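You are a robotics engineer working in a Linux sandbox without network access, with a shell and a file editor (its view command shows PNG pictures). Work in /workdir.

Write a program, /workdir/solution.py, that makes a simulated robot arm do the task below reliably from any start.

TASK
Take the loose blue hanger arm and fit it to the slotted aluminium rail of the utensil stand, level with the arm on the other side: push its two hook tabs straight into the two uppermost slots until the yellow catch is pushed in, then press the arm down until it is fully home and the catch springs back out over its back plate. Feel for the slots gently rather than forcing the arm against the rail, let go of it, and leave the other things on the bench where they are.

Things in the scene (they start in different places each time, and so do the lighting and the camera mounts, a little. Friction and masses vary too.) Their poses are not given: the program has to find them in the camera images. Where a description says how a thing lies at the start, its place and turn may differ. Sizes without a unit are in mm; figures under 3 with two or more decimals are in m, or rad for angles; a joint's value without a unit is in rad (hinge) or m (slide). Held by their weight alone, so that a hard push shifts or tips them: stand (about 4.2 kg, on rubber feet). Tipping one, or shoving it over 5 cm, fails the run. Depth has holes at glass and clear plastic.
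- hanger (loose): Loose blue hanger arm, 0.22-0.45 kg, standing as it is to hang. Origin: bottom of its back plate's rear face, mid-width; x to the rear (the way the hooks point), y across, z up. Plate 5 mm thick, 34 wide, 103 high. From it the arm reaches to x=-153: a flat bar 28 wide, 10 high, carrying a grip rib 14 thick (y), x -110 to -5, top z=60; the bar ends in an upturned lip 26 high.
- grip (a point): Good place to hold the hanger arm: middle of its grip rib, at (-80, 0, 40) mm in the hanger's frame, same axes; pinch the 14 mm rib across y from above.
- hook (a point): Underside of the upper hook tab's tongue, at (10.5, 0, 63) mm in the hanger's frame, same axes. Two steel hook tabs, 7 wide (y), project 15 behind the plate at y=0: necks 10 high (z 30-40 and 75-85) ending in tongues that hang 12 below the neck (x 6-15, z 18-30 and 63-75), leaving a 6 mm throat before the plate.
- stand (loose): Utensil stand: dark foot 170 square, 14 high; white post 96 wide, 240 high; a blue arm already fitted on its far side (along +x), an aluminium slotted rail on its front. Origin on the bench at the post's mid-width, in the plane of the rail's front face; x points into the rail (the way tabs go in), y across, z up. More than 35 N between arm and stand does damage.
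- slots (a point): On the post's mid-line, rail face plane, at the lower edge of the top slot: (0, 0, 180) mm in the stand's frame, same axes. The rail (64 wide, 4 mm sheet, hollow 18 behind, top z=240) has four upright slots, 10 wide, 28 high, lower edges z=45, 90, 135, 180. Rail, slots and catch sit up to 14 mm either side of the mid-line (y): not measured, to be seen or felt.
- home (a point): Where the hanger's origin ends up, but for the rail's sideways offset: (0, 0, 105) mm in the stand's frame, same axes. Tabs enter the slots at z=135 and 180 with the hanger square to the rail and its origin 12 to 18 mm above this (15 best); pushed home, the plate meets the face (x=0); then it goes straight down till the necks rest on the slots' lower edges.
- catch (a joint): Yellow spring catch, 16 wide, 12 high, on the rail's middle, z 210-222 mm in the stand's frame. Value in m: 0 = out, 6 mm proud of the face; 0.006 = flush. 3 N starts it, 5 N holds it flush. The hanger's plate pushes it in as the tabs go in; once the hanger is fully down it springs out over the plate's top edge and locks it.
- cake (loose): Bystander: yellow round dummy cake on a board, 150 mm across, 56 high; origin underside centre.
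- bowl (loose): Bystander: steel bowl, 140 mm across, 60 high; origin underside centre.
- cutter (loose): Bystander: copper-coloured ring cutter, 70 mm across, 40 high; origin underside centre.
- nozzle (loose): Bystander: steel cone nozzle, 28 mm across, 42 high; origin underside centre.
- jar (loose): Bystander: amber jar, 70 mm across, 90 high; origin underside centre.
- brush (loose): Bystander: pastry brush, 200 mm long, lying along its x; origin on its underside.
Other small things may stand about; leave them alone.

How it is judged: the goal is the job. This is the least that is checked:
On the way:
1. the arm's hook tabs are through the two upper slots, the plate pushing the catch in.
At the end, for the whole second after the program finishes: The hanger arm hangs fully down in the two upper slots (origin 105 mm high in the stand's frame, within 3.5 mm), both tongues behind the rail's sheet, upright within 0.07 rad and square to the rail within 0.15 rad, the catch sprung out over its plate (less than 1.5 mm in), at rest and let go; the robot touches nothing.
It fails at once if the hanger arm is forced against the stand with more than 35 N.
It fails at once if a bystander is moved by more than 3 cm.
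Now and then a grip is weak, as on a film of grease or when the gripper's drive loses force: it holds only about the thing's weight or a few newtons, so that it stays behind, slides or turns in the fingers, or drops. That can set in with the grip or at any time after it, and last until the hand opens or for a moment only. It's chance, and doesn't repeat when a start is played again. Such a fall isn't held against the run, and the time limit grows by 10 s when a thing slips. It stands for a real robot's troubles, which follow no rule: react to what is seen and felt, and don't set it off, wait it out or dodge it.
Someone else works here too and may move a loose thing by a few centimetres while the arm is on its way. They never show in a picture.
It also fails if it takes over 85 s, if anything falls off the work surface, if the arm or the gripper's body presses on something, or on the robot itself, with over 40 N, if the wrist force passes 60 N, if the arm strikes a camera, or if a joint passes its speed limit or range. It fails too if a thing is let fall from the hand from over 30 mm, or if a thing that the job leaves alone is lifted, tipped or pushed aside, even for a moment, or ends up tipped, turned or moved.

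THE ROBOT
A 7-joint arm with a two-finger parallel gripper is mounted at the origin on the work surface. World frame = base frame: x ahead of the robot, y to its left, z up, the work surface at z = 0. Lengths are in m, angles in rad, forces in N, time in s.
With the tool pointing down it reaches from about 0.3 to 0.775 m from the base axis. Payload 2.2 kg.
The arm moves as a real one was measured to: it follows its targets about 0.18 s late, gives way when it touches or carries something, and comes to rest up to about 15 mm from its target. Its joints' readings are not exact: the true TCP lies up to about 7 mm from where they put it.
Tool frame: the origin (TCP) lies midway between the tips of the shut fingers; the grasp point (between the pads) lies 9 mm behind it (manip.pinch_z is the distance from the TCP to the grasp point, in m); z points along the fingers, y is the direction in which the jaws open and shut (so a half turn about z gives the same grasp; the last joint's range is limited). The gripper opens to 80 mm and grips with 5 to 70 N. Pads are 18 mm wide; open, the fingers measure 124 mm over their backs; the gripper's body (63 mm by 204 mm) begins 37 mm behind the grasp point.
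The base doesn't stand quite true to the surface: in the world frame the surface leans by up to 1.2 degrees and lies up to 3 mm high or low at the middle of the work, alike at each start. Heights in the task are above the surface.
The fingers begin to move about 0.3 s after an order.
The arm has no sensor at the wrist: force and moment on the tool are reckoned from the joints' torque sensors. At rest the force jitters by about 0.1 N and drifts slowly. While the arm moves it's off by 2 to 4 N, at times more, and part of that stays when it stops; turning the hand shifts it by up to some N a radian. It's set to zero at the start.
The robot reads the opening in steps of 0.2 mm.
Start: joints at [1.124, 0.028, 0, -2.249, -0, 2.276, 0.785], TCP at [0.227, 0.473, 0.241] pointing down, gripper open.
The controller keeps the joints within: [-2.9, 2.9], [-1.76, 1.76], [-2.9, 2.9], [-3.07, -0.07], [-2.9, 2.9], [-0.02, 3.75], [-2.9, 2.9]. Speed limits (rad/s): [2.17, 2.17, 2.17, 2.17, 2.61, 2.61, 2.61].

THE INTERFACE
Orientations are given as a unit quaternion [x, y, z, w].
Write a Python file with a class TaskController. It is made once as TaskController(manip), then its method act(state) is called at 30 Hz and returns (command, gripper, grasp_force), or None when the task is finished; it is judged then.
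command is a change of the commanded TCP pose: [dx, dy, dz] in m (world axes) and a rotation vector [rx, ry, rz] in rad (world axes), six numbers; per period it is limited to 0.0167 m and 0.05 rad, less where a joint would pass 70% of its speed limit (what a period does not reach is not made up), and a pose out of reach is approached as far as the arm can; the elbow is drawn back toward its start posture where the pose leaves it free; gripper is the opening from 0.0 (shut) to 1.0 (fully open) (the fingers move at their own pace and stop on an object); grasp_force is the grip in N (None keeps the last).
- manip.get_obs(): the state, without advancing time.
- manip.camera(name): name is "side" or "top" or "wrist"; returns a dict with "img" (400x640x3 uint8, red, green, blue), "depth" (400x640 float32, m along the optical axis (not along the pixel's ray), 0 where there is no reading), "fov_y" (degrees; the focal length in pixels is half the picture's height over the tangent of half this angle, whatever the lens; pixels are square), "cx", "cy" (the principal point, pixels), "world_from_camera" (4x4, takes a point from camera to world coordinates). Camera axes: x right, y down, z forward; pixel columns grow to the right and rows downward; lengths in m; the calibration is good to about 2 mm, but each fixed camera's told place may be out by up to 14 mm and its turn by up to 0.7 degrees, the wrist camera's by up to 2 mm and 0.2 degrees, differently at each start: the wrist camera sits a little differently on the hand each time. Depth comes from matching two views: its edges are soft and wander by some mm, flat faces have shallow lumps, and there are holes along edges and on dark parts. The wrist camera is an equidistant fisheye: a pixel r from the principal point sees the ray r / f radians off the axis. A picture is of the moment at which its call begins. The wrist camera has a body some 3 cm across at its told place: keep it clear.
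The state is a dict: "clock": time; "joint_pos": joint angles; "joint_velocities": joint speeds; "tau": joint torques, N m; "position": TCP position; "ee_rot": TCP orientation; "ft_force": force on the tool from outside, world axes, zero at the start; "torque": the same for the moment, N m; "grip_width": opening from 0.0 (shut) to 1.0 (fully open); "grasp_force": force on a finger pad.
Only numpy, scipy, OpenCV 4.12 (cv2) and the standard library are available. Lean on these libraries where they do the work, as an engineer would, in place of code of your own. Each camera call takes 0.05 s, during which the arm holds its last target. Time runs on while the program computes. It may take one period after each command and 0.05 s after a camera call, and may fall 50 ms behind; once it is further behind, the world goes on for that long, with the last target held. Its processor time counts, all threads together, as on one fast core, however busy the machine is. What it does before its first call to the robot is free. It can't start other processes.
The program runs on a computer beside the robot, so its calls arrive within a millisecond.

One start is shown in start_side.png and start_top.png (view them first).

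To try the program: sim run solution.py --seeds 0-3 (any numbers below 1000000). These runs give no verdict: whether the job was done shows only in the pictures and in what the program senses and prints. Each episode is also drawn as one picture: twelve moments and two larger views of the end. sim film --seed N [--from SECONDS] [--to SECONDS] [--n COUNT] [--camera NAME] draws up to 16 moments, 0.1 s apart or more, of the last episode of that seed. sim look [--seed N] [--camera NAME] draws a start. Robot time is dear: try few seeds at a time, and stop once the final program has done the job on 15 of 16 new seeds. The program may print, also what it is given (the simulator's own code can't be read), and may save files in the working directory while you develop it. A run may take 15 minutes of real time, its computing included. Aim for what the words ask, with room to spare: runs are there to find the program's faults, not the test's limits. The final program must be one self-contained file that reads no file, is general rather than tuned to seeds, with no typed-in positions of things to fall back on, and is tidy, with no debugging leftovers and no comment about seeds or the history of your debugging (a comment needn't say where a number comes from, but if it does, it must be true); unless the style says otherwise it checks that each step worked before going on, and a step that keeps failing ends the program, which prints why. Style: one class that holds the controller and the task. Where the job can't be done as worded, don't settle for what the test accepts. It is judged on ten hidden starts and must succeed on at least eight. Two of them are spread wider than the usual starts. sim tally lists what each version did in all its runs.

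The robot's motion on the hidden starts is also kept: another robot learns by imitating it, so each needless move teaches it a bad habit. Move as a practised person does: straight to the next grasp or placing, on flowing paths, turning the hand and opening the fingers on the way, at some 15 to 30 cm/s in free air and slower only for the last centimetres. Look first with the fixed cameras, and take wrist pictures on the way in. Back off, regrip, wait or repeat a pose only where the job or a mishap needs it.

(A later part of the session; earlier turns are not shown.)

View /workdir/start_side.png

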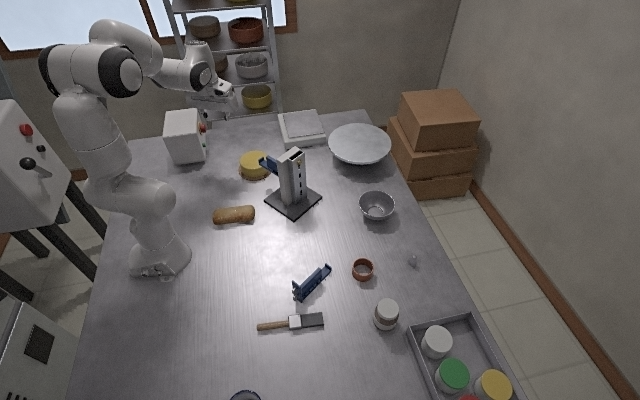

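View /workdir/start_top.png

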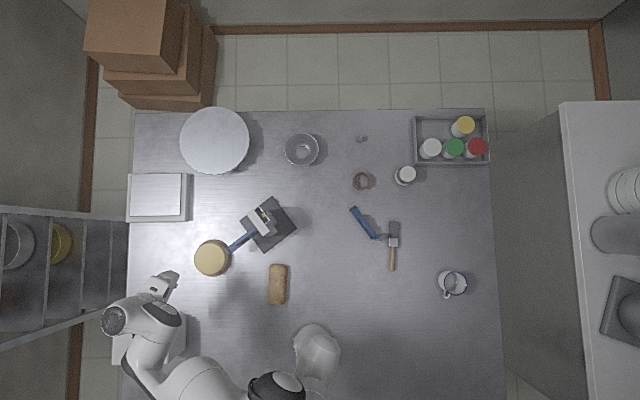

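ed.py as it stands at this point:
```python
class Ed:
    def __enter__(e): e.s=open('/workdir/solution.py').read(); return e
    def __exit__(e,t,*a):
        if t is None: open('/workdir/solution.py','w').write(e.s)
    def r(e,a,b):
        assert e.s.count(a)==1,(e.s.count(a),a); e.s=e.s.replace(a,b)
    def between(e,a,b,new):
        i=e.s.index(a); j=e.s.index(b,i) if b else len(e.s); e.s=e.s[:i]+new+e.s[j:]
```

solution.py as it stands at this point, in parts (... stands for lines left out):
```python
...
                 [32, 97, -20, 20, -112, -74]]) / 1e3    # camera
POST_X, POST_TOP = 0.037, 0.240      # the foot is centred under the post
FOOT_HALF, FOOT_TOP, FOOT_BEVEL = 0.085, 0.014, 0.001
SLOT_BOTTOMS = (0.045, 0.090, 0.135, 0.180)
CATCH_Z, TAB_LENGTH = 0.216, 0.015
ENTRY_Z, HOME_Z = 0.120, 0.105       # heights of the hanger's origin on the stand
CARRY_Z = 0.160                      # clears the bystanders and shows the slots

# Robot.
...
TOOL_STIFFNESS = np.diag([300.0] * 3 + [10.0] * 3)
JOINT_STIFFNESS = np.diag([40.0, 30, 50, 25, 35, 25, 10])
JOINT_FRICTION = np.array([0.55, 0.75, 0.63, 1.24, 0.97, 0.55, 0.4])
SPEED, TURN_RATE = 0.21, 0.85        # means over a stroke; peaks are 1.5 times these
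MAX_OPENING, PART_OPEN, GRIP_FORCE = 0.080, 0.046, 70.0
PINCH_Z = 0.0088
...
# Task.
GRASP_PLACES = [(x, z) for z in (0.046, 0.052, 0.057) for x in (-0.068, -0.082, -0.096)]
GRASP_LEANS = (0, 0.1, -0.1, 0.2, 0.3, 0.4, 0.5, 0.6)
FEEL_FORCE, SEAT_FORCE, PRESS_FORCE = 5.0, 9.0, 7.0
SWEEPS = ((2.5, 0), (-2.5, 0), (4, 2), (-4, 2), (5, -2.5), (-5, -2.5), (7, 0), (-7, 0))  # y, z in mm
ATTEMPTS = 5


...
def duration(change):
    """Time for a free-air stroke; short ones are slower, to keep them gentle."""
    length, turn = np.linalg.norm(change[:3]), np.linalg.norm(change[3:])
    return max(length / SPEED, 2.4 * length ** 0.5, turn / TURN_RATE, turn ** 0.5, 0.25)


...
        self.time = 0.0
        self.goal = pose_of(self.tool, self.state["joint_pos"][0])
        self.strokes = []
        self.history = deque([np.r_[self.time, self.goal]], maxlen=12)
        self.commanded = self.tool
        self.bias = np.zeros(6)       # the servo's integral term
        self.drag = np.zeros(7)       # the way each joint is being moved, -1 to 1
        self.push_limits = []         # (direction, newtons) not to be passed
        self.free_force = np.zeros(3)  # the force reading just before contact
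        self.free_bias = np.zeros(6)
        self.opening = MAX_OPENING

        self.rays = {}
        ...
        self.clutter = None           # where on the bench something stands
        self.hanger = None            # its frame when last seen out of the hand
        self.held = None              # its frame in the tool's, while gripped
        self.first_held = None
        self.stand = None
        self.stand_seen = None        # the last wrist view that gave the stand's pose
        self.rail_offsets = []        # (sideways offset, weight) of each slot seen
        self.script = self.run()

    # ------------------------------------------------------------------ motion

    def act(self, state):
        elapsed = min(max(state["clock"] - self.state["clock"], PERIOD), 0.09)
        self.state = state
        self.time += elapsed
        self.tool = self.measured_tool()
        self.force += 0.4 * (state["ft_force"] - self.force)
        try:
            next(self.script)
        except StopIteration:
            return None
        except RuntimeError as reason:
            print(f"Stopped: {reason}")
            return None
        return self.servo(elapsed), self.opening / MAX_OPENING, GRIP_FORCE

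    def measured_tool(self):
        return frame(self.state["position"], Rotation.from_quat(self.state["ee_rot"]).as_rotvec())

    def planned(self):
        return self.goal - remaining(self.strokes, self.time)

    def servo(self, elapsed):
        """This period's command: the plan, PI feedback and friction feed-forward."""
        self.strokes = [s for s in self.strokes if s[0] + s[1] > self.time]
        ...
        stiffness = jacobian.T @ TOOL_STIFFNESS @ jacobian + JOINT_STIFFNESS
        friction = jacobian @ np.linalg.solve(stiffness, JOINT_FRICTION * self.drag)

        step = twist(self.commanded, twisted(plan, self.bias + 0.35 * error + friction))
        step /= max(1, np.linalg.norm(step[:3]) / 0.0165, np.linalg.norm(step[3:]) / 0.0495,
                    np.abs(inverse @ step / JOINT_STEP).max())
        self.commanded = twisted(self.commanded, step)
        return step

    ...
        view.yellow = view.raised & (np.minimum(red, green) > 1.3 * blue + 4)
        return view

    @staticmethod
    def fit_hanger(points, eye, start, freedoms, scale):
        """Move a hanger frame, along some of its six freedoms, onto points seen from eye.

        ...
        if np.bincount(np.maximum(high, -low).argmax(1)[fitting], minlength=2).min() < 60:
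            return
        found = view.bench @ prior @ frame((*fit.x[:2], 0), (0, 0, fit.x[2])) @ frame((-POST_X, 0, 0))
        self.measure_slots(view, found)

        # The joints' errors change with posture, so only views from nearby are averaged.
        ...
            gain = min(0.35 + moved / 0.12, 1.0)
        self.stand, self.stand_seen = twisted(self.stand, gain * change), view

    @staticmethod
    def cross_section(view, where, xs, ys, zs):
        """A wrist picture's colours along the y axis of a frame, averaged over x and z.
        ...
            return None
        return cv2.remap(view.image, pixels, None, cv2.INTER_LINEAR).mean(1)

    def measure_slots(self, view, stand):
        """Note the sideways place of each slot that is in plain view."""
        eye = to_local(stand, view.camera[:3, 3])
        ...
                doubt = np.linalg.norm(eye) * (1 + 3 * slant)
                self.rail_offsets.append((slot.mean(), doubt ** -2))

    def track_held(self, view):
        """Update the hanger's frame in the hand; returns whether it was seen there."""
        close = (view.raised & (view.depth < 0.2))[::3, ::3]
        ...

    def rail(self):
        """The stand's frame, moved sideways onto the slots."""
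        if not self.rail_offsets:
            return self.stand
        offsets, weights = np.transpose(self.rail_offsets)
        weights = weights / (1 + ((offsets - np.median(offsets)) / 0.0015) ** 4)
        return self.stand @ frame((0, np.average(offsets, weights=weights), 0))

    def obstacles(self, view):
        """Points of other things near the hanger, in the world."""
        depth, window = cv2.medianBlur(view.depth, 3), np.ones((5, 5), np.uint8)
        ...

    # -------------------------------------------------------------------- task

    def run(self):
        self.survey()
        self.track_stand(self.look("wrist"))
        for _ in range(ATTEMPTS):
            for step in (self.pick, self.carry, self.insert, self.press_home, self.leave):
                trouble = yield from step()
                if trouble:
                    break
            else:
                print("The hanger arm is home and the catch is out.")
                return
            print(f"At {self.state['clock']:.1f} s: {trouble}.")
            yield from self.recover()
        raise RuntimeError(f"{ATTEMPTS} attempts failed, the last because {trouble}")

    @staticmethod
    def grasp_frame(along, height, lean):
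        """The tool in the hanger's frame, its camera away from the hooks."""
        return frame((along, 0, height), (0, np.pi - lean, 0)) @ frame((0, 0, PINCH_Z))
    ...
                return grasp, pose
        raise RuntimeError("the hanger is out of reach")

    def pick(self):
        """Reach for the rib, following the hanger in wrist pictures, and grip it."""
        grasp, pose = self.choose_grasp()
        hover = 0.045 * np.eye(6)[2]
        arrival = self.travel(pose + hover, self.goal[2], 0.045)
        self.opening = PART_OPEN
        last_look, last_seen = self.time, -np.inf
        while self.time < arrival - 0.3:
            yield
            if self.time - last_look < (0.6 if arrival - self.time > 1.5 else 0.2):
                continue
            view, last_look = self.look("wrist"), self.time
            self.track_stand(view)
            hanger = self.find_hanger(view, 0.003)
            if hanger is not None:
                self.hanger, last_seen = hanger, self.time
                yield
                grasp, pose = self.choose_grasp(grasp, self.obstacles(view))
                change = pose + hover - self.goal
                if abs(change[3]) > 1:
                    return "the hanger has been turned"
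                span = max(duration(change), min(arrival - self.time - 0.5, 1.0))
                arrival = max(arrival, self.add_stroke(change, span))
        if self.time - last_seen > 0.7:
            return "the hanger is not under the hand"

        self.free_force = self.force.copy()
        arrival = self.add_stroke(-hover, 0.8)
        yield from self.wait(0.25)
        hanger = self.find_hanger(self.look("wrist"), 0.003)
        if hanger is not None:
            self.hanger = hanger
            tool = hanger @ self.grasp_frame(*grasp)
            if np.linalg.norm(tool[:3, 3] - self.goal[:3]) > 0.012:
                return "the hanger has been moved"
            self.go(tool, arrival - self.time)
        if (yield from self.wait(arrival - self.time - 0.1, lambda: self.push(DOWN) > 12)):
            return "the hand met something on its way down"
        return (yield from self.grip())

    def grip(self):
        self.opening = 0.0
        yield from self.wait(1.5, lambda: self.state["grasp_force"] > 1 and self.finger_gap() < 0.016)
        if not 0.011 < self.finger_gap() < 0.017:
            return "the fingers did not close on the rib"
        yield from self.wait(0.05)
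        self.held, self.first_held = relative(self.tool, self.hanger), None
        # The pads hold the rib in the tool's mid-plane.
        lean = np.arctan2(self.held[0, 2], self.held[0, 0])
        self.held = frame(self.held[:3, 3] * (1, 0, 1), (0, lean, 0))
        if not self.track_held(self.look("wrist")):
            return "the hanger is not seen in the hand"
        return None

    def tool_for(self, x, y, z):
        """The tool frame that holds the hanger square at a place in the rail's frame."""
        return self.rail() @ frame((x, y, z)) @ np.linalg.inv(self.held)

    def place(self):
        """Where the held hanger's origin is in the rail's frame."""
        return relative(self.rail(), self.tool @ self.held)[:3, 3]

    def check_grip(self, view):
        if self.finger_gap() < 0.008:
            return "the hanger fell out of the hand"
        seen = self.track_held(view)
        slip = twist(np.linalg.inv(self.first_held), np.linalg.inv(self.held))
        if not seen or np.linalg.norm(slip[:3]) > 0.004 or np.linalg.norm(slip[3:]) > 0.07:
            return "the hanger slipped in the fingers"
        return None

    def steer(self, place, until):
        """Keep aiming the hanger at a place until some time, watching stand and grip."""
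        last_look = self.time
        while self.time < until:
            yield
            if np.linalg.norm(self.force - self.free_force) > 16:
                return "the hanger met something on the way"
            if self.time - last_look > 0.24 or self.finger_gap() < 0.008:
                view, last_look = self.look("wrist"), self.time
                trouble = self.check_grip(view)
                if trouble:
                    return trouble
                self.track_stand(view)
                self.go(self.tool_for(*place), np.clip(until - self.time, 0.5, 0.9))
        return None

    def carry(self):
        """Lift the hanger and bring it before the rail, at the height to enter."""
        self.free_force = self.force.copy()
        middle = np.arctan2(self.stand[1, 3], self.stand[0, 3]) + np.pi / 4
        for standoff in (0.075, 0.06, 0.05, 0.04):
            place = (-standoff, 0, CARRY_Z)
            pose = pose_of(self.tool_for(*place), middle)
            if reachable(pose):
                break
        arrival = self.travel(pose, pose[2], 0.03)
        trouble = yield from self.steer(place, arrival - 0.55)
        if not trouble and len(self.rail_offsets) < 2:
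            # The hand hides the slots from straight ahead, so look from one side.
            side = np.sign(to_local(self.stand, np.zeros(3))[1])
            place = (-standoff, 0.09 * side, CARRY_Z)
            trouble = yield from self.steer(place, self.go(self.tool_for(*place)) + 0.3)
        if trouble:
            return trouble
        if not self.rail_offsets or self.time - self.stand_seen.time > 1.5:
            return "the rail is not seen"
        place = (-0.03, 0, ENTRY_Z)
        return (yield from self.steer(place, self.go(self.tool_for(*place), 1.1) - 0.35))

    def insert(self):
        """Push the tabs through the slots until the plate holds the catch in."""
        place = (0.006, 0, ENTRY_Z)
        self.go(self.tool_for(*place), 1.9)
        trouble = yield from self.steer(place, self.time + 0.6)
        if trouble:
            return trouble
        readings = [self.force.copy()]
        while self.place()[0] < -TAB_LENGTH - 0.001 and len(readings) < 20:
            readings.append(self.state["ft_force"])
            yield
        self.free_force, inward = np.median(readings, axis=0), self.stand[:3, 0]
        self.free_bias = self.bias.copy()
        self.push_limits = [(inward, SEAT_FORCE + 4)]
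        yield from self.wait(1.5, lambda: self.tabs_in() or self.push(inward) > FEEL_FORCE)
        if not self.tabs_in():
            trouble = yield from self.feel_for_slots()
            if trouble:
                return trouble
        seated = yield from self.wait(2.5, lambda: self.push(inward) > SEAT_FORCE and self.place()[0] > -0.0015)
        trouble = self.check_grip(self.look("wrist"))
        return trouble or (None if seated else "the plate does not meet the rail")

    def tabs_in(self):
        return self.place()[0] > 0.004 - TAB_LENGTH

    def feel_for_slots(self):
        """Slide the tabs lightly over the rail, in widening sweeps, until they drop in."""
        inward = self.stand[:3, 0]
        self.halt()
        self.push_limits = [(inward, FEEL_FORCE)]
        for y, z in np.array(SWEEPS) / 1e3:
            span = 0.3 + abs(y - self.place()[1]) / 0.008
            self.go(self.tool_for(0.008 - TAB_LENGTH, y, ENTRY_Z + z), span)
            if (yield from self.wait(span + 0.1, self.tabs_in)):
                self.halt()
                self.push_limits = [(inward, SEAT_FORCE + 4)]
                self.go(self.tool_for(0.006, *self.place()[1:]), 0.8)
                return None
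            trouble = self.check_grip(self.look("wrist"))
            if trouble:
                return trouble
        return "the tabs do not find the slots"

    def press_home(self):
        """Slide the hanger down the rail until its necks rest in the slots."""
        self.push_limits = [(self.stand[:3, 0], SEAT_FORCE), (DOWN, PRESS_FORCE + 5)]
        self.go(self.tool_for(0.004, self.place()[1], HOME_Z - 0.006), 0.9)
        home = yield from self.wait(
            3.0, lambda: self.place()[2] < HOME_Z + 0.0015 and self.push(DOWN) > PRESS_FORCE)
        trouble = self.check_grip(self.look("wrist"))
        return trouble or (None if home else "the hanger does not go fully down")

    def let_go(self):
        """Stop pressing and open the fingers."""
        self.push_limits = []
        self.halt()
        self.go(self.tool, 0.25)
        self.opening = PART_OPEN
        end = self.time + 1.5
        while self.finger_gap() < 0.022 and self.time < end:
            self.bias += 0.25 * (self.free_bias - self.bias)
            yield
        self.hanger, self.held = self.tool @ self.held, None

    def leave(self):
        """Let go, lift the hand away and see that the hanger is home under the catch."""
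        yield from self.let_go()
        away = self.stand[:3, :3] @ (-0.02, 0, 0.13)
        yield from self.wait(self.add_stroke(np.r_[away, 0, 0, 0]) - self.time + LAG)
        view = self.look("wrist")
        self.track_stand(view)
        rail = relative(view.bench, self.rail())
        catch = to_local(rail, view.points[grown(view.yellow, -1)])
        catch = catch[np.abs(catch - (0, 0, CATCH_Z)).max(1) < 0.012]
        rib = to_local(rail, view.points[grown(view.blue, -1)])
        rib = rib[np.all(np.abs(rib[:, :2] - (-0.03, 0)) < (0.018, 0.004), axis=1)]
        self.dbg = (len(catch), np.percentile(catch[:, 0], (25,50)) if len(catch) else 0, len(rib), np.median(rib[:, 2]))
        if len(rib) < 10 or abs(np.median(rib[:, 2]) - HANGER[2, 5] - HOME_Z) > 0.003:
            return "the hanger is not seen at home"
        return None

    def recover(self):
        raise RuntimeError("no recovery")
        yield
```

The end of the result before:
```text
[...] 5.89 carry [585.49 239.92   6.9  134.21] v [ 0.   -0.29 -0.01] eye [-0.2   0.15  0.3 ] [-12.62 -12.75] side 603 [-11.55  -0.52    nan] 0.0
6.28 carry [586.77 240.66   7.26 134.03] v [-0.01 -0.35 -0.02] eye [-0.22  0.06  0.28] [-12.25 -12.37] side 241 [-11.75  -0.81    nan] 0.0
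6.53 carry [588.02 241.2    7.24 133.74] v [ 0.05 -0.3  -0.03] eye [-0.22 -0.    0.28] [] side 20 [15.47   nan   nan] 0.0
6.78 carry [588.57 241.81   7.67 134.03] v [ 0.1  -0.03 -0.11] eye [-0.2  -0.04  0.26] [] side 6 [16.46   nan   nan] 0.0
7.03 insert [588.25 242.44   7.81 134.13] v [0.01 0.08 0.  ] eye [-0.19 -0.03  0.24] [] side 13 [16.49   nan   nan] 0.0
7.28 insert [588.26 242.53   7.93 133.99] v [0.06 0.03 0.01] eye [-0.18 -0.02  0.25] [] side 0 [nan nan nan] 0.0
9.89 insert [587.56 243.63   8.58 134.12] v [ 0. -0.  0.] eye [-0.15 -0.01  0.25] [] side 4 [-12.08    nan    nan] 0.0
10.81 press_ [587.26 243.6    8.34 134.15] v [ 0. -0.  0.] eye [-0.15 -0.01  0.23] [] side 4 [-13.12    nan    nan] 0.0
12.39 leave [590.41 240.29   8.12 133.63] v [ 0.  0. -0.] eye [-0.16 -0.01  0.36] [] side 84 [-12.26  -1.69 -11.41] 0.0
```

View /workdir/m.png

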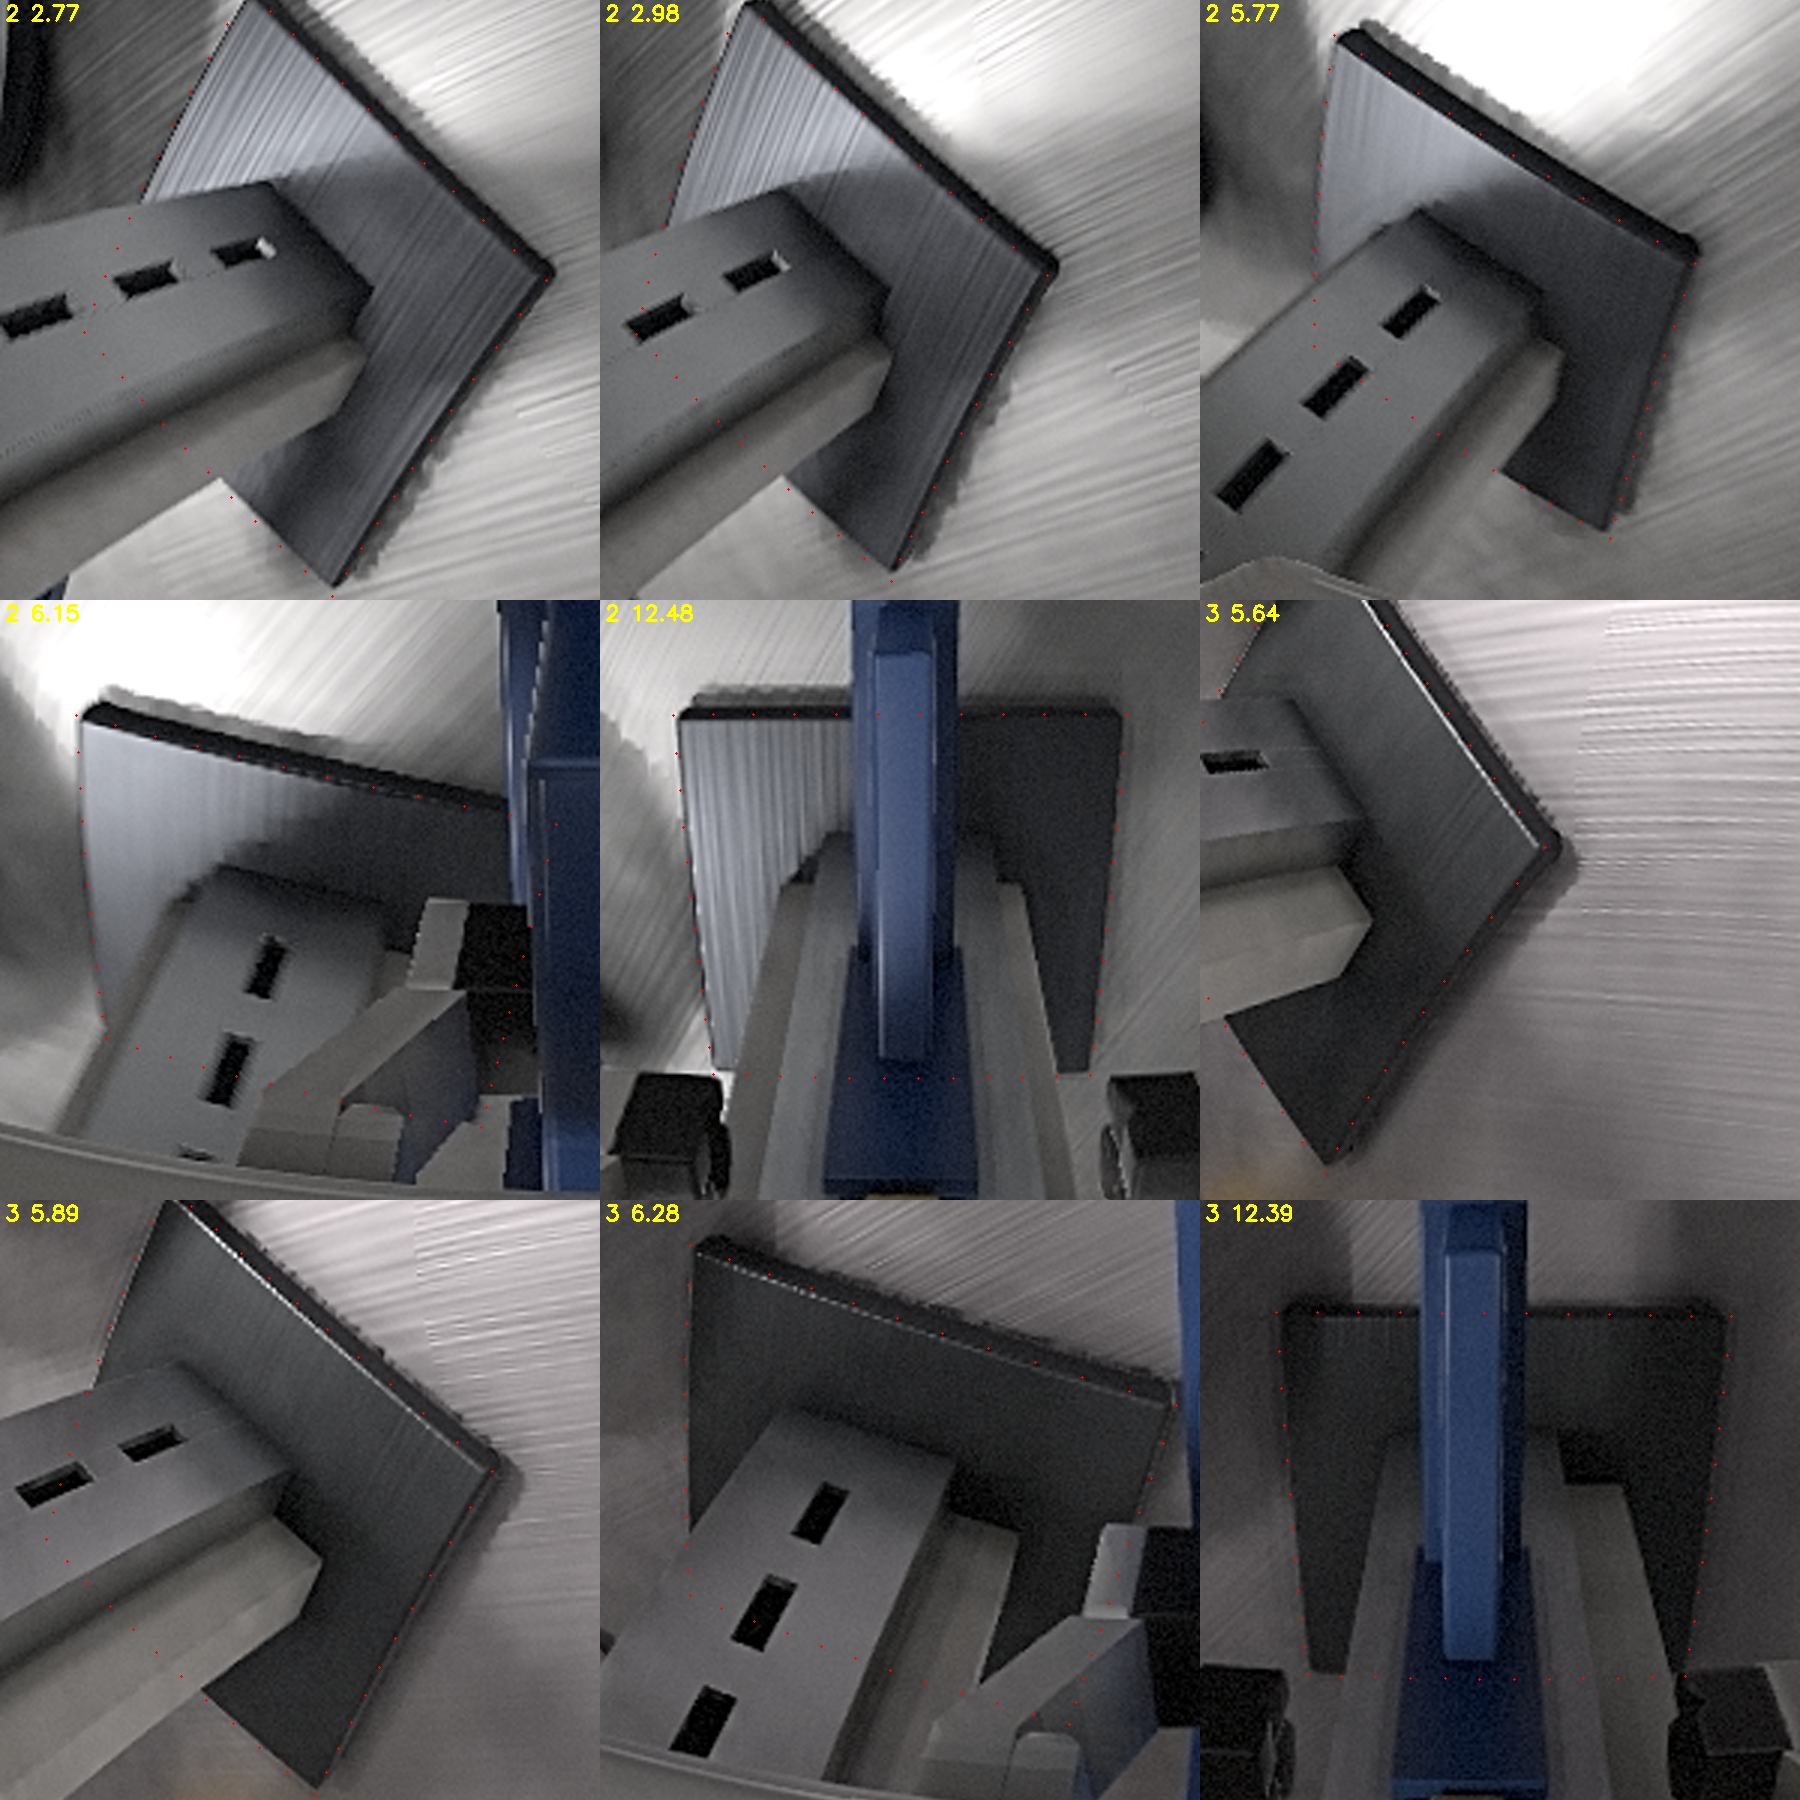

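```bash
cd /workdir; python3 - <<'E'
from ed import Ed
with Ed() as e:
    e.between("    def act(","    def measured_tool",'''    def act(self, state):
        self.state = state
        self.tool = self.measured_tool()
        self.force += 0.4 * (state["ft_force"] - self.force)
        self.history.append(np.r_[state["clock"] - PERIOD, self.planned()])
        try:
            next(self.script)
        except StopIteration:
            return None
        except RuntimeError as reason:
            print(f"Stopped: {reason}.")
            return None
        return self.servo(), self.opening / MAX_OPENING, GRIP_FORCE

''')
    e.r("deque([np.r_[self.time, self.goal]], maxlen=12)","deque(maxlen=12)\n        self.haste = 1.0")
    e.between("    def servo(","        step = twist(self.commanded",'''    def servo(self):
        """This period's command: the plan, PI feedback and friction feed-forward."""
        jacobian = kinematics(self.state["joint_pos"])[1]
        inverse = np.linalg.pinv(jacobian)

        def load(step):
            """A step as a share of what one period allows."""
            return max(np.linalg.norm(step[:3]) / 0.0165, np.linalg.norm(step[3:]) / 0.0495,
                       np.abs(inverse @ step / JOINT_STEP).max())

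        before, span = frame_of(self.planned()), self.haste * PERIOD
        ahead = frame_of(self.goal - remaining(self.strokes, self.time + span))
        self.time += span / max(1, load(twist(before, ahead)) / 0.9)
        self.haste = 1.0
        self.strokes = [s for s in self.strokes if s[0] + s[1] > self.time]
        plan = frame_of(self.planned())

        times, *values = np.transpose(self.history)
        past = self.state["clock"] - LAG + np.array([-0.06, 0, 0.06])
        expected = np.array([np.interp(past, times, value).mean() for value in values])
        error = twist(self.tool, frame_of(expected))
        for direction, limit in self.push_limits:
            allowed = 0.002 * (limit - self.push(direction))
            error[:3] -= direction * max(error[:3] @ direction - allowed, 0)
        self.bias = np.clip(self.bias + 2.7 * PERIOD * error, -MAX_BIAS, MAX_BIAS)

        turning = np.clip(inverse @ twist(before, plan) / 0.001, -0.3, 0.3)
        self.drag = np.clip(self.drag + turning, -1, 1)
        stiffness = jacobian.T @ TOOL_STIFFNESS @ jacobian + JOINT_STIFFNESS
        friction = jacobian @ np.linalg.solve(stiffness, JOINT_FRICTION * self.drag)

''')
    e.between("        step /= max(1, np.linalg","        self.commanded = twisted","        step /= max(1, load(step))\n")
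    e.r("SPEED, TURN_RATE = 0.21, 0.85 ","MAX_BIAS = np.repeat([0.04, 0.15], 3)\nSPEED, TURN_RATE = 0.20, 0.85 ")
    e.r("2.4 * length ** 0.5","2.3 * length ** 0.5")
    e.r("    @staticmethod\n    def fit_hanger(",'''    def glance(self):
        """Take a wrist picture on the move, with longer steps around it to bridge its pause."""
        self.haste = 1.6
        yield
        self.haste = 1.6
        return self.look("wrist")

    @staticmethod
    def fit_hanger(''')
    e.r("self.measure_slots(view, found)","self.measure_rail(view, found)")
    e.between("    def measure_slots(","    def track_held",'''    def measure_rail(self, view, stand):
        """Note the rail's sideways offset if one of its flanks is in plain view."""
        eye = to_local(stand, view.camera[:3, 3])
        if eye[0] > 0 or abs(eye[1]) < 0.045 - 0.15 * eye[0]:
            return
        tall = view.points[np.abs(view.height - 0.13) < 0.1]
        x, y, _ = to_local(relative(view.bench, stand), tall).T
        offsets = y - RAIL_HALF * np.sign(eye[1])
        offsets = offsets[(np.abs(x - 0.011) < 0.005) & (np.abs(offsets) < 0.02)]
        if len(offsets) > 60:
            low, middle, high = np.percentile(offsets, (25, 50, 75))
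            if high - low < 0.002:
                self.rail_offsets.append(middle)

''')
    e.r("SLOT_BOTTOMS = (0.045, 0.090, 0.135, 0.180)\nCATCH_Z, TAB_LENGTH = 0.216, 0.015","RAIL_HALF, CATCH_Z, TAB_LENGTH = 0.032, 0.216, 0.015")
    e.r("# (sideways offset, weight) of each slot seen","# the rail's sideways offset in each view of it")
    e.r("# clears the bystanders and shows the slots","# clears the bystanders")
    e.r("CARRY_Z = 0.160","CARRY_Z = 0.145")
    e.between("        if not self.rail_offsets:\n            return self.stand","    def obstacles","        return self.stand @ frame((0, np.median(self.rail_offsets or 0), 0))\n\n")
    e.between("    def run(self)","    @staticmethod\n    def grasp_frame",'''    def run(self):
        """Do the steps in turn. A step that goes wrong raises RuntimeError."""
        self.survey()
        self.track_stand(self.look("wrist"))
        steps = (self.pick, self.carry, self.insert)
        for attempt in range(1, ATTEMPTS + 1):
            try:
                for step in (*steps, self.press_home, self.leave):
                    yield from step()
                print("The hanger arm is home and the catch is out.")
                return
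            except RuntimeError as trouble:
                print(f"Attempt {attempt} ended at {self.state['clock']:.1f} s: {trouble}.")
            steps = yield from self.recover()
        raise RuntimeError(f"the job failed {ATTEMPTS} times")

''')
    e.between("    def pick(self)",None,'''    def pick(self):
        """Reach for the rib, following the hanger in wrist pictures, and grip it."""
        grasp, pose = self.choose_grasp()
        hover = 0.045 * np.eye(6)[2]
        arrival = self.travel(pose + hover, 0.13, 0.045)
        self.opening = PART_OPEN
        last_seen = -np.inf
        while self.time < arrival - 0.3:
            left = arrival - 0.3 - self.time
            yield from self.wait(0.45 if left > 1.6 else min(0.13, left))
            view = yield from self.glance()
            hanger = self.find_hanger(view, 0.003)
            yield
            self.track_stand(view)
            if hanger is not None:
                self.hanger, last_seen = hanger, self.time
                grasp, pose = self.choose_grasp(grasp, self.obstacles(view))
                change = pose + hover - self.goal
                if abs(change[3]) > 1:
                    raise RuntimeError("the hanger has been turned")
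                end = self.add_stroke(change, max(duration(change), min(left - 0.3, 1.0)))
                if np.linalg.norm(change[:2]) > 0.006 or np.linalg.norm(change[3:]) > 0.08:
                    arrival = max(arrival, end + 0.1)
        if self.time - last_seen > 0.6:
            raise RuntimeError("the hanger is not under the hand")

        self.grasp, self.free_force = self.grasp_frame(*grasp), self.force.copy()
        arrival = self.add_stroke(-hover, 0.75)
        yield from self.wait(0.2)
        hanger = self.find_hanger((yield from self.glance()), 0.003)
        if hanger is not None:
            self.hanger = hanger
            if np.linalg.norm((hanger @ self.grasp)[:3, 3] - self.goal[:3]) > 0.012:
                raise RuntimeError("the hanger has been moved")
            self.go(hanger @ self.grasp, arrival - self.time)
        yield from self.guarded(arrival - 0.15)
        yield from self.grip()

    def guarded(self, until):
        """Go on until some time, unless the hand meets something."""
        if (yield from self.wait(until - self.time, self.bumped)):
            raise RuntimeError("the hand met something")

    def bumped(self):
        return np.linalg.norm(self.force - self.free_force) > BUMP_FORCE

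    def close_on(self, thickness):
        self.opening = 0.0
        yield from self.wait(1.4, lambda: self.state["grasp_force"] > 0.5
                             and self.finger_gap() < thickness + 0.0015)
        if abs(self.finger_gap() - thickness) > 0.003:
            raise RuntimeError("the fingers did not close on the hanger")

    def grip(self):
        """Close on the rib and see how the hanger sits in the hand."""
        yield from self.close_on(RIB_WIDTH)
        self.held, self.first_held = np.linalg.inv(self.grasp), None
        if not self.track_held((yield from self.glance())):
            self.held = None
            raise RuntimeError("the hanger is not seen in the hand")

    def tool_for(self, x, y, z):
        """The tool frame that holds the hanger square at a place in the rail's frame."""
        return self.rail() @ frame((x, y, z)) @ np.linalg.inv(self.held)

    def place(self):
        """Where the hanger's origin is in the rail's frame."""
        hanger = self.hanger if self.held is None else self.tool @ self.held
        return relative(self.rail(), hanger)[:3, 3]

    def check_grip(self, view):
        if self.finger_gap() < RIB_WIDTH / 2:
            raise RuntimeError("the hanger is no longer in the hand")
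        seen = self.track_held(view)
        slip = twist(np.linalg.inv(self.first_held), np.linalg.inv(self.held))
        if not seen or np.linalg.norm(slip[:3]) > 0.003 or np.linalg.norm(slip[3:]) > 0.07:
            raise RuntimeError("the hanger slipped in the fingers")

    def watch(self, seconds, until, aim=None):
        """Wait with an eye on the grip, and keep aiming at a place if one is given."""
        end, next_look = self.time + seconds, self.time + 0.15
        while self.time < end and not until():
            if self.time < next_look:
                yield
                continue
            view = yield from self.glance()
            next_look = self.time + 0.2
            self.check_grip(view)
            if aim is not None:
                self.track_stand(view)
                self.go(self.tool_for(*aim), np.clip(end - self.time, 0.45, 0.9))
        return until()

    def steer(self, place, until):
        """Carry the hanger toward a place until some time."""
        if (yield from self.watch(until - self.time, self.bumped, place)):
            raise RuntimeError("the hanger met something on the way")

    def carry(self):
        """Lift the hanger and bring it before the rail, at the height to enter."""
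        self.free_force = self.force + 4 * DOWN
        middle = np.arctan2(self.stand[1, 3], self.stand[0, 3]) + np.pi / 4
        for standoff in (0.075, 0.06, 0.05, 0.04):
            place = (-standoff, 0, CARRY_Z)
            pose = pose_of(self.tool_for(*place), middle)
            if reachable(pose):
                break
        yield from self.steer(place, self.travel(pose, pose[2], 0.03) - 0.55)
        if not self.rail_offsets:
            # The hand hides the rail from straight ahead, so look from the robot's side.
            place = (-standoff, 0.11 * np.sign(to_local(self.stand, np.zeros(3))[1]), CARRY_Z + 0.02)
            yield from self.steer(place, self.go(self.tool_for(*place)) + 0.5)
        if not self.rail_offsets or self.time - self.stand_seen.time > 1.5:
            raise RuntimeError("the rail is not seen")
        place = (-0.03, 0, ENTRY_Z)
        yield from self.steer(place, self.go(self.tool_for(*place), 1.1) - 0.35)

    def insert(self):
        """Push the tabs through the slots until the plate holds the catch in."""
        place, inward = (0.006, 0, ENTRY_Z), self.stand[:3, 0]
        self.go(self.tool_for(*place), 1.9)
        yield from self.steer(place, self.time + 0.55)
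        readings = [self.force.copy()]
        while self.place()[0] < -TAB_LENGTH - 0.0015 and len(readings) < 20:
            readings.append(self.state["ft_force"])
            yield
        self.free_force = np.median(readings, axis=0)
        self.push_limits = [(inward, SEAT_FORCE)]
        yield from self.wait(1.2, lambda: self.tabs_in() or self.push(inward) > FEEL_FORCE)
        if not self.tabs_in():
            yield from self.feel_for_slots()

        self.push_limits = [(inward, SEAT_FORCE + 3)]
        self.go(self.tool_for(0.012, *self.place()[1:]), 0.7)
        # The harder the plate is felt to press, the less exactly it need be seen on the face.
        if not (yield from self.watch(3.0, lambda: self.place()[0] > np.interp(
                self.push(inward), (3, 6, SEAT_FORCE + 1), (0.005, -0.0005, -0.003)))):
            raise RuntimeError("the plate does not meet the rail")

    def tabs_in(self):
        return self.place()[0] > 0.004 - TAB_LENGTH

    def feel_for_slots(self):
        """Slide the tabs lightly over the rail, in widening sweeps, until they drop in."""
        self.halt()
        self.push_limits = [(self.stand[:3, 0], FEEL_FORCE)]
        for y, z in SWEEPS:
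            span = 0.3 + abs(y - self.place()[1]) / 0.008
            self.go(self.tool_for(0.008 - TAB_LENGTH, y, ENTRY_Z + z), span)
            if (yield from self.watch(span + 0.2, self.tabs_in)):
                self.halt()
                return
        raise RuntimeError("the tabs do not find the slots")

    def press_home(self):
        """Slide the hanger down the rail until its necks rest in the slots."""
        self.push_limits = [(self.stand[:3, 0], SEAT_FORCE), (DOWN, PRESS_FORCE + 3)]
        self.go(self.tool_for(0.012, self.place()[1], HOME_Z - 0.008), 0.9)
        if not (yield from self.watch(3.0, lambda: self.place()[2] - HOME_Z < np.interp(
                self.push(DOWN), (3, 6, PRESS_FORCE + 1), (-0.01, 0.0012, 0.003)))):
            raise RuntimeError("the hanger does not go fully down")
        self.check_grip((yield from self.glance()))

    def let_go(self):
        """Stop pressing and open the fingers."""
        self.hanger, self.held = self.tool @ self.held, None
        self.push_limits = []
        self.halt()
        self.go(self.tool, 0.25)
        self.opening = PART_OPEN
        end = self.time + 1.5
        while self.finger_gap() < RIB_WIDTH + 0.006:
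            if self.time > end:
                raise RuntimeError("the fingers do not open")
            self.bias *= 0.8
            self.drag *= 0.5
            yield

    def leave(self):
        """Let go, lift the hand away and see that the hanger is home under the catch."""
        yield from self.let_go()
        away = self.stand[:3, :3] @ (-0.012, 0, 0.125)
        yield from self.wait(self.add_stroke(np.r_[away, 0, 0, 0]) - self.time + LAG)
        view = self.look("wrist")
        self.track_stand(view)
        rail = relative(view.bench, self.rail())
        x, y, z = to_local(rail, view.points[view.raised & (view.height > 0.14)]).T
        rib = z[(np.abs(x + 0.04) < 0.025) & (np.abs(y) < 0.004)]
        if len(rib) < 30:
            self.hanger = None
            raise RuntimeError("the hanger is not on the rail")
        height = np.median(rib) - HANGER[2, 5]
        self.hanger = self.rail() @ frame((0, 0, height))
        catch = x[(np.abs(x) < 0.012) & (np.abs(y) < 0.005) & (np.abs(z - CATCH_Z) < 0.003)]
        self.dbg = (round(height * 1e3, 1), len(catch), round(np.median(catch) * 1e3, 1))
        if abs(height - HOME_Z) > 0.0025 or (len(catch) > 10 and np.median(catch) > -0.003):
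            raise RuntimeError("the hanger is not locked under the catch")

    # ----------------------------------------------------------------- mishaps

    def recover(self):
        """Get to where the job can be taken up again; returns the steps to do first."""
        self.halt()
        self.push_limits = []
        if self.held is not None and self.finger_gap() < RIB_WIDTH / 2:
            self.hanger, self.held = None, None
        if self.held is not None:
            yield from self.let_go() if self.hooked() else self.set_down()
        if self.hanger is not None and self.hooked():
            return (self.regrip,)
        self.opening = PART_OPEN
        self.hanger = self.find_hanger((yield from self.glance()), 0.003)
        if self.hanger is not None and self.grasp is not None:
            offset = twist(np.eye(4), relative(self.tool, self.hanger @ self.grasp))
            if np.all(np.abs(offset) < (0.03, 0.008, 0.025, 0.15, 0.7, 0.2)):
                return (self.regrip, self.carry, self.insert)
        yield from self.search()
        return (self.pick, self.carry, self.insert)

    def hooked(self):
        """Whether the tongues are behind the rail's sheet."""
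        return bool(np.all(np.abs(self.place() - (0, 0, HOME_Z)) < (0.005, 0.01, 0.009)))

    def regrip(self):
        """Take a fresh grip on the rib, which is between or just below the fingers."""
        self.free_force = self.force.copy()
        yield from self.guarded(self.go(self.hanger @ self.grasp))
        self.free_force = self.force + 3 * DOWN
        yield from self.grip()

    def set_down(self):
        """Stand the held hanger on the nearest free patch of bench and let go."""
        x, y, z = self.place()
        if abs(x) < 0.035 and abs(y) < 0.06 and z > 0.05:
            self.bias[:2] = 0
            back = np.r_[self.stand[:3, 0] * (-0.05 - x), 0, 0, 0]
            self.go(self.tool, 0.25)
            yield from self.wait(self.add_stroke(back) - self.time - 0.15)
        hanger = relative(self.stand, self.tool @ self.held)
        below = self.stand @ frame((*hanger[:2, 3], 0), (0, 0, heading(hanger)))
        outline = to_world(below, self.hanger_points)[:, :2]
        if np.linalg.norm(twist(below, self.hanger) * (1, 1, 0, 0, 0, 0.1)) < 0.03:
            spot = self.hanger
        else:
            shifts = np.array(list(product(np.linspace(-0.3, 0.3, 31), repeat=2)))
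            placed = outline + shifts[:, None]
            room = self.clutter.query(placed, distance_upper_bound=0.06)[0].min(1).clip(0, 0.06)
            cost = np.linalg.norm(shifts, axis=1) - 20 * room
            cost += 5 * (np.abs(np.linalg.norm(placed.mean(1), axis=1) - 0.55) > 0.14)
            spot = below @ frame(np.r_[shifts[cost.argmin()], 0] @ below[:3, :3] * (1, 1, 0))
        tool = spot @ np.linalg.inv(self.held)
        pose = pose_of(tool, self.goal[3]) + 0.012 * np.eye(6)[2]
        yield from self.wait(self.travel(pose, 0, 0.02) - self.time - 0.15)
        self.free_force = self.force.copy()
        self.push_limits = [(DOWN, 7)]
        self.add_stroke(-0.018 * np.eye(6)[2], 0.6)
        yield from self.wait(0.8, lambda: self.push(DOWN) > 6)
        yield from self.let_go()

    def search(self):
        """Lift the hand and find the hanger again."""
        rise = max(0.2 - self.goal[2], 0) * np.eye(6)[2]
        yield from self.wait(self.add_stroke(rise) - self.time + LAG)
        for name, scale in (("wrist", 0.003), ("top", 0.007), ("side", 0.007)):
            self.hanger = self.find_hanger(self.look(name), scale, (0, np.pi / 2, -np.pi / 2))
            if self.hanger is not None:
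                break
        else:
            raise RuntimeError("the hanger is nowhere to be seen")
        if self.hanger[2, 2] < 0.9:
            raise RuntimeError("the hanger lies on its side")
''')
    e.between("FEEL_FORCE, SEAT_FORCE","ATTEMPTS = 5",'''FEEL_FORCE, SEAT_FORCE, PRESS_FORCE, BUMP_FORCE = 5.0, 9.0, 10.0, 13.0
SWEEPS = np.array([(2.5, 0), (-2.5, 0), (4, 2), (-4, 2), (5, -2.5), (-5, -2.5),
                   (7, 0), (-7, 0)]) / 1e3   # y, z about the place where the slots were seen
''')
    e.r("        self.free_bias = np.zeros(6)\n","")
    e.r("        self.first_held = None\n","        self.first_held = None        # the same, just after gripping\n        self.grasp = None             # the tool's frame in the hanger's, as planned\n")
    e.r("RAIL_HALF, CATCH_Z, TAB_LENGTH = 0.032, 0.216, 0.015","RAIL_HALF, CATCH_Z = 0.032, 0.216\nRIB_WIDTH, TAB_LENGTH = 0.014, 0.015")
s=open('dev.sh').read().replace("np.array([x[0] for x in s.rail_offsets] or [0])","np.array(s.rail_offsets or [0])").replace("('wait','steer','run')","('wait','steer','run','watch','glance','guarded','close_on')").replace("getattr(s,'dbg','')","[float(x) for x in getattr(s,'dbg',[])]")
open('dev.sh','w').write(s)
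E
./dev.sh 3-8
```

```text
seed 3: ran (13.1 s, 0.13 s of it while the program computed)
  peaks : {'wrist_N': 11.85, 'joint_speed': 0.48}; upsets: ['hanger was moved 25 mm at 2.4 s']
  printed:
    The hanger arm is home and the catch is out.
    ID 177e00 pick/grip@4.2 carry@4.9 insert@7.4 press_home@9.2 leave/let_go@10.2 leave@10.6 @11.7
    slots 5 -11.49 0.4 [103.8, 118.0, -6.4]
seed 4: ran (14.09 s, 0.14 s of it while the program computed)
  peaks : {'wrist_N': 11.88, 'joint_speed': 0.52}
  printed:
    The hanger arm is home and the catch is out.
    ID 2d4d63 pick/grip@4.3 carry@5.0 insert@8.4 press_home@10.2 leave/let_go@11.1 leave@11.6 @12.7
    slots 1 2.61 0.0 [104.1, 115.0, -6.0]
seed 5: ran (19.43 s, 0.07 s of it while the program computed)
  peaks : {'wrist_N': 11.45, 'joint_speed': 0.53}
  printed:
    Attempt 1 ended at 6.4 s: the hanger slipped in the fingers.
    The hanger arm is home and the catch is out.
    ID 398ebc pick/grip@5.0 carry@5.7 recover/set_down@6.4 recover/set_down/let_go@8.2 recover@8.6 regrip@8.7 regrip/grip@9.0 carry@9.7 insert@12.2 insert/feel_for_slots@13.6 insert@15.1 press_home@15.7 leave/let_go@16.6 leave@17.1 @18.1
    slots 4 -11.92 0.15 [103.9, 115.0, -5.7]
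seed 6: ran (16.4 s, 0.17 s of it while the program computed)
  peaks : {'wrist_N': 10.43, 'joint_speed': 0.51}
  printed:
    The hanger arm is home and the catch is out.
    ID ca9474 pick/grip@4.5 carry@5.2 insert@10.7 press_home@12.5 leave/let_go@13.4 leave@13.9 @14.9
    slots 1 13.83 0.0 [104.0, 123.0, -5.9]
seed 7: ran (14.77 s)
  peaks : {'wrist_N': 10.55, 'joint_speed': 0.47}
  printed:
    The hanger arm is home and the catch is out.
    ID 60e65f pick/grip@3.9 carry@4.6 insert@9.2 press_home@11.0 leave/let_go@11.9 leave@12.4 @13.4
    slots 2 -9.47 0.26 [103.4, 120.0, -6.2]
seed 8: ran (15.03 s, 0.05 s of it while the program computed)
  peaks : {'wrist_N': 12.11, 'joint_speed': 0.33}; upsets: ['hanger was moved 16 mm at 4.6 s']
  printed:
    The hanger arm is home and the catch is out.
    ID 383bfe pick/grip@5.7 carry@6.3 insert@9.5 press_home@11.2 leave/let_go@12.2 leave@12.7 @13.7
    slots 15 10.37 0.31 [104.0, 117.0, -6.0]
seed 3 drawn, picture: /workdir/pics/film_42_3.png
seed 4 drawn, picture: /workdir/pics/film_42_4.png
seed 5 drawn, picture: /workdir/pics/film_42_5.png
seed 6 drawn, picture: /workdir/pics/film_42_6.png
seed 7 drawn, picture: /workdir/pics/film_42_7.png
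seed 8 drawn, picture: /workdir/pics/film_42_8.png
6 run
```

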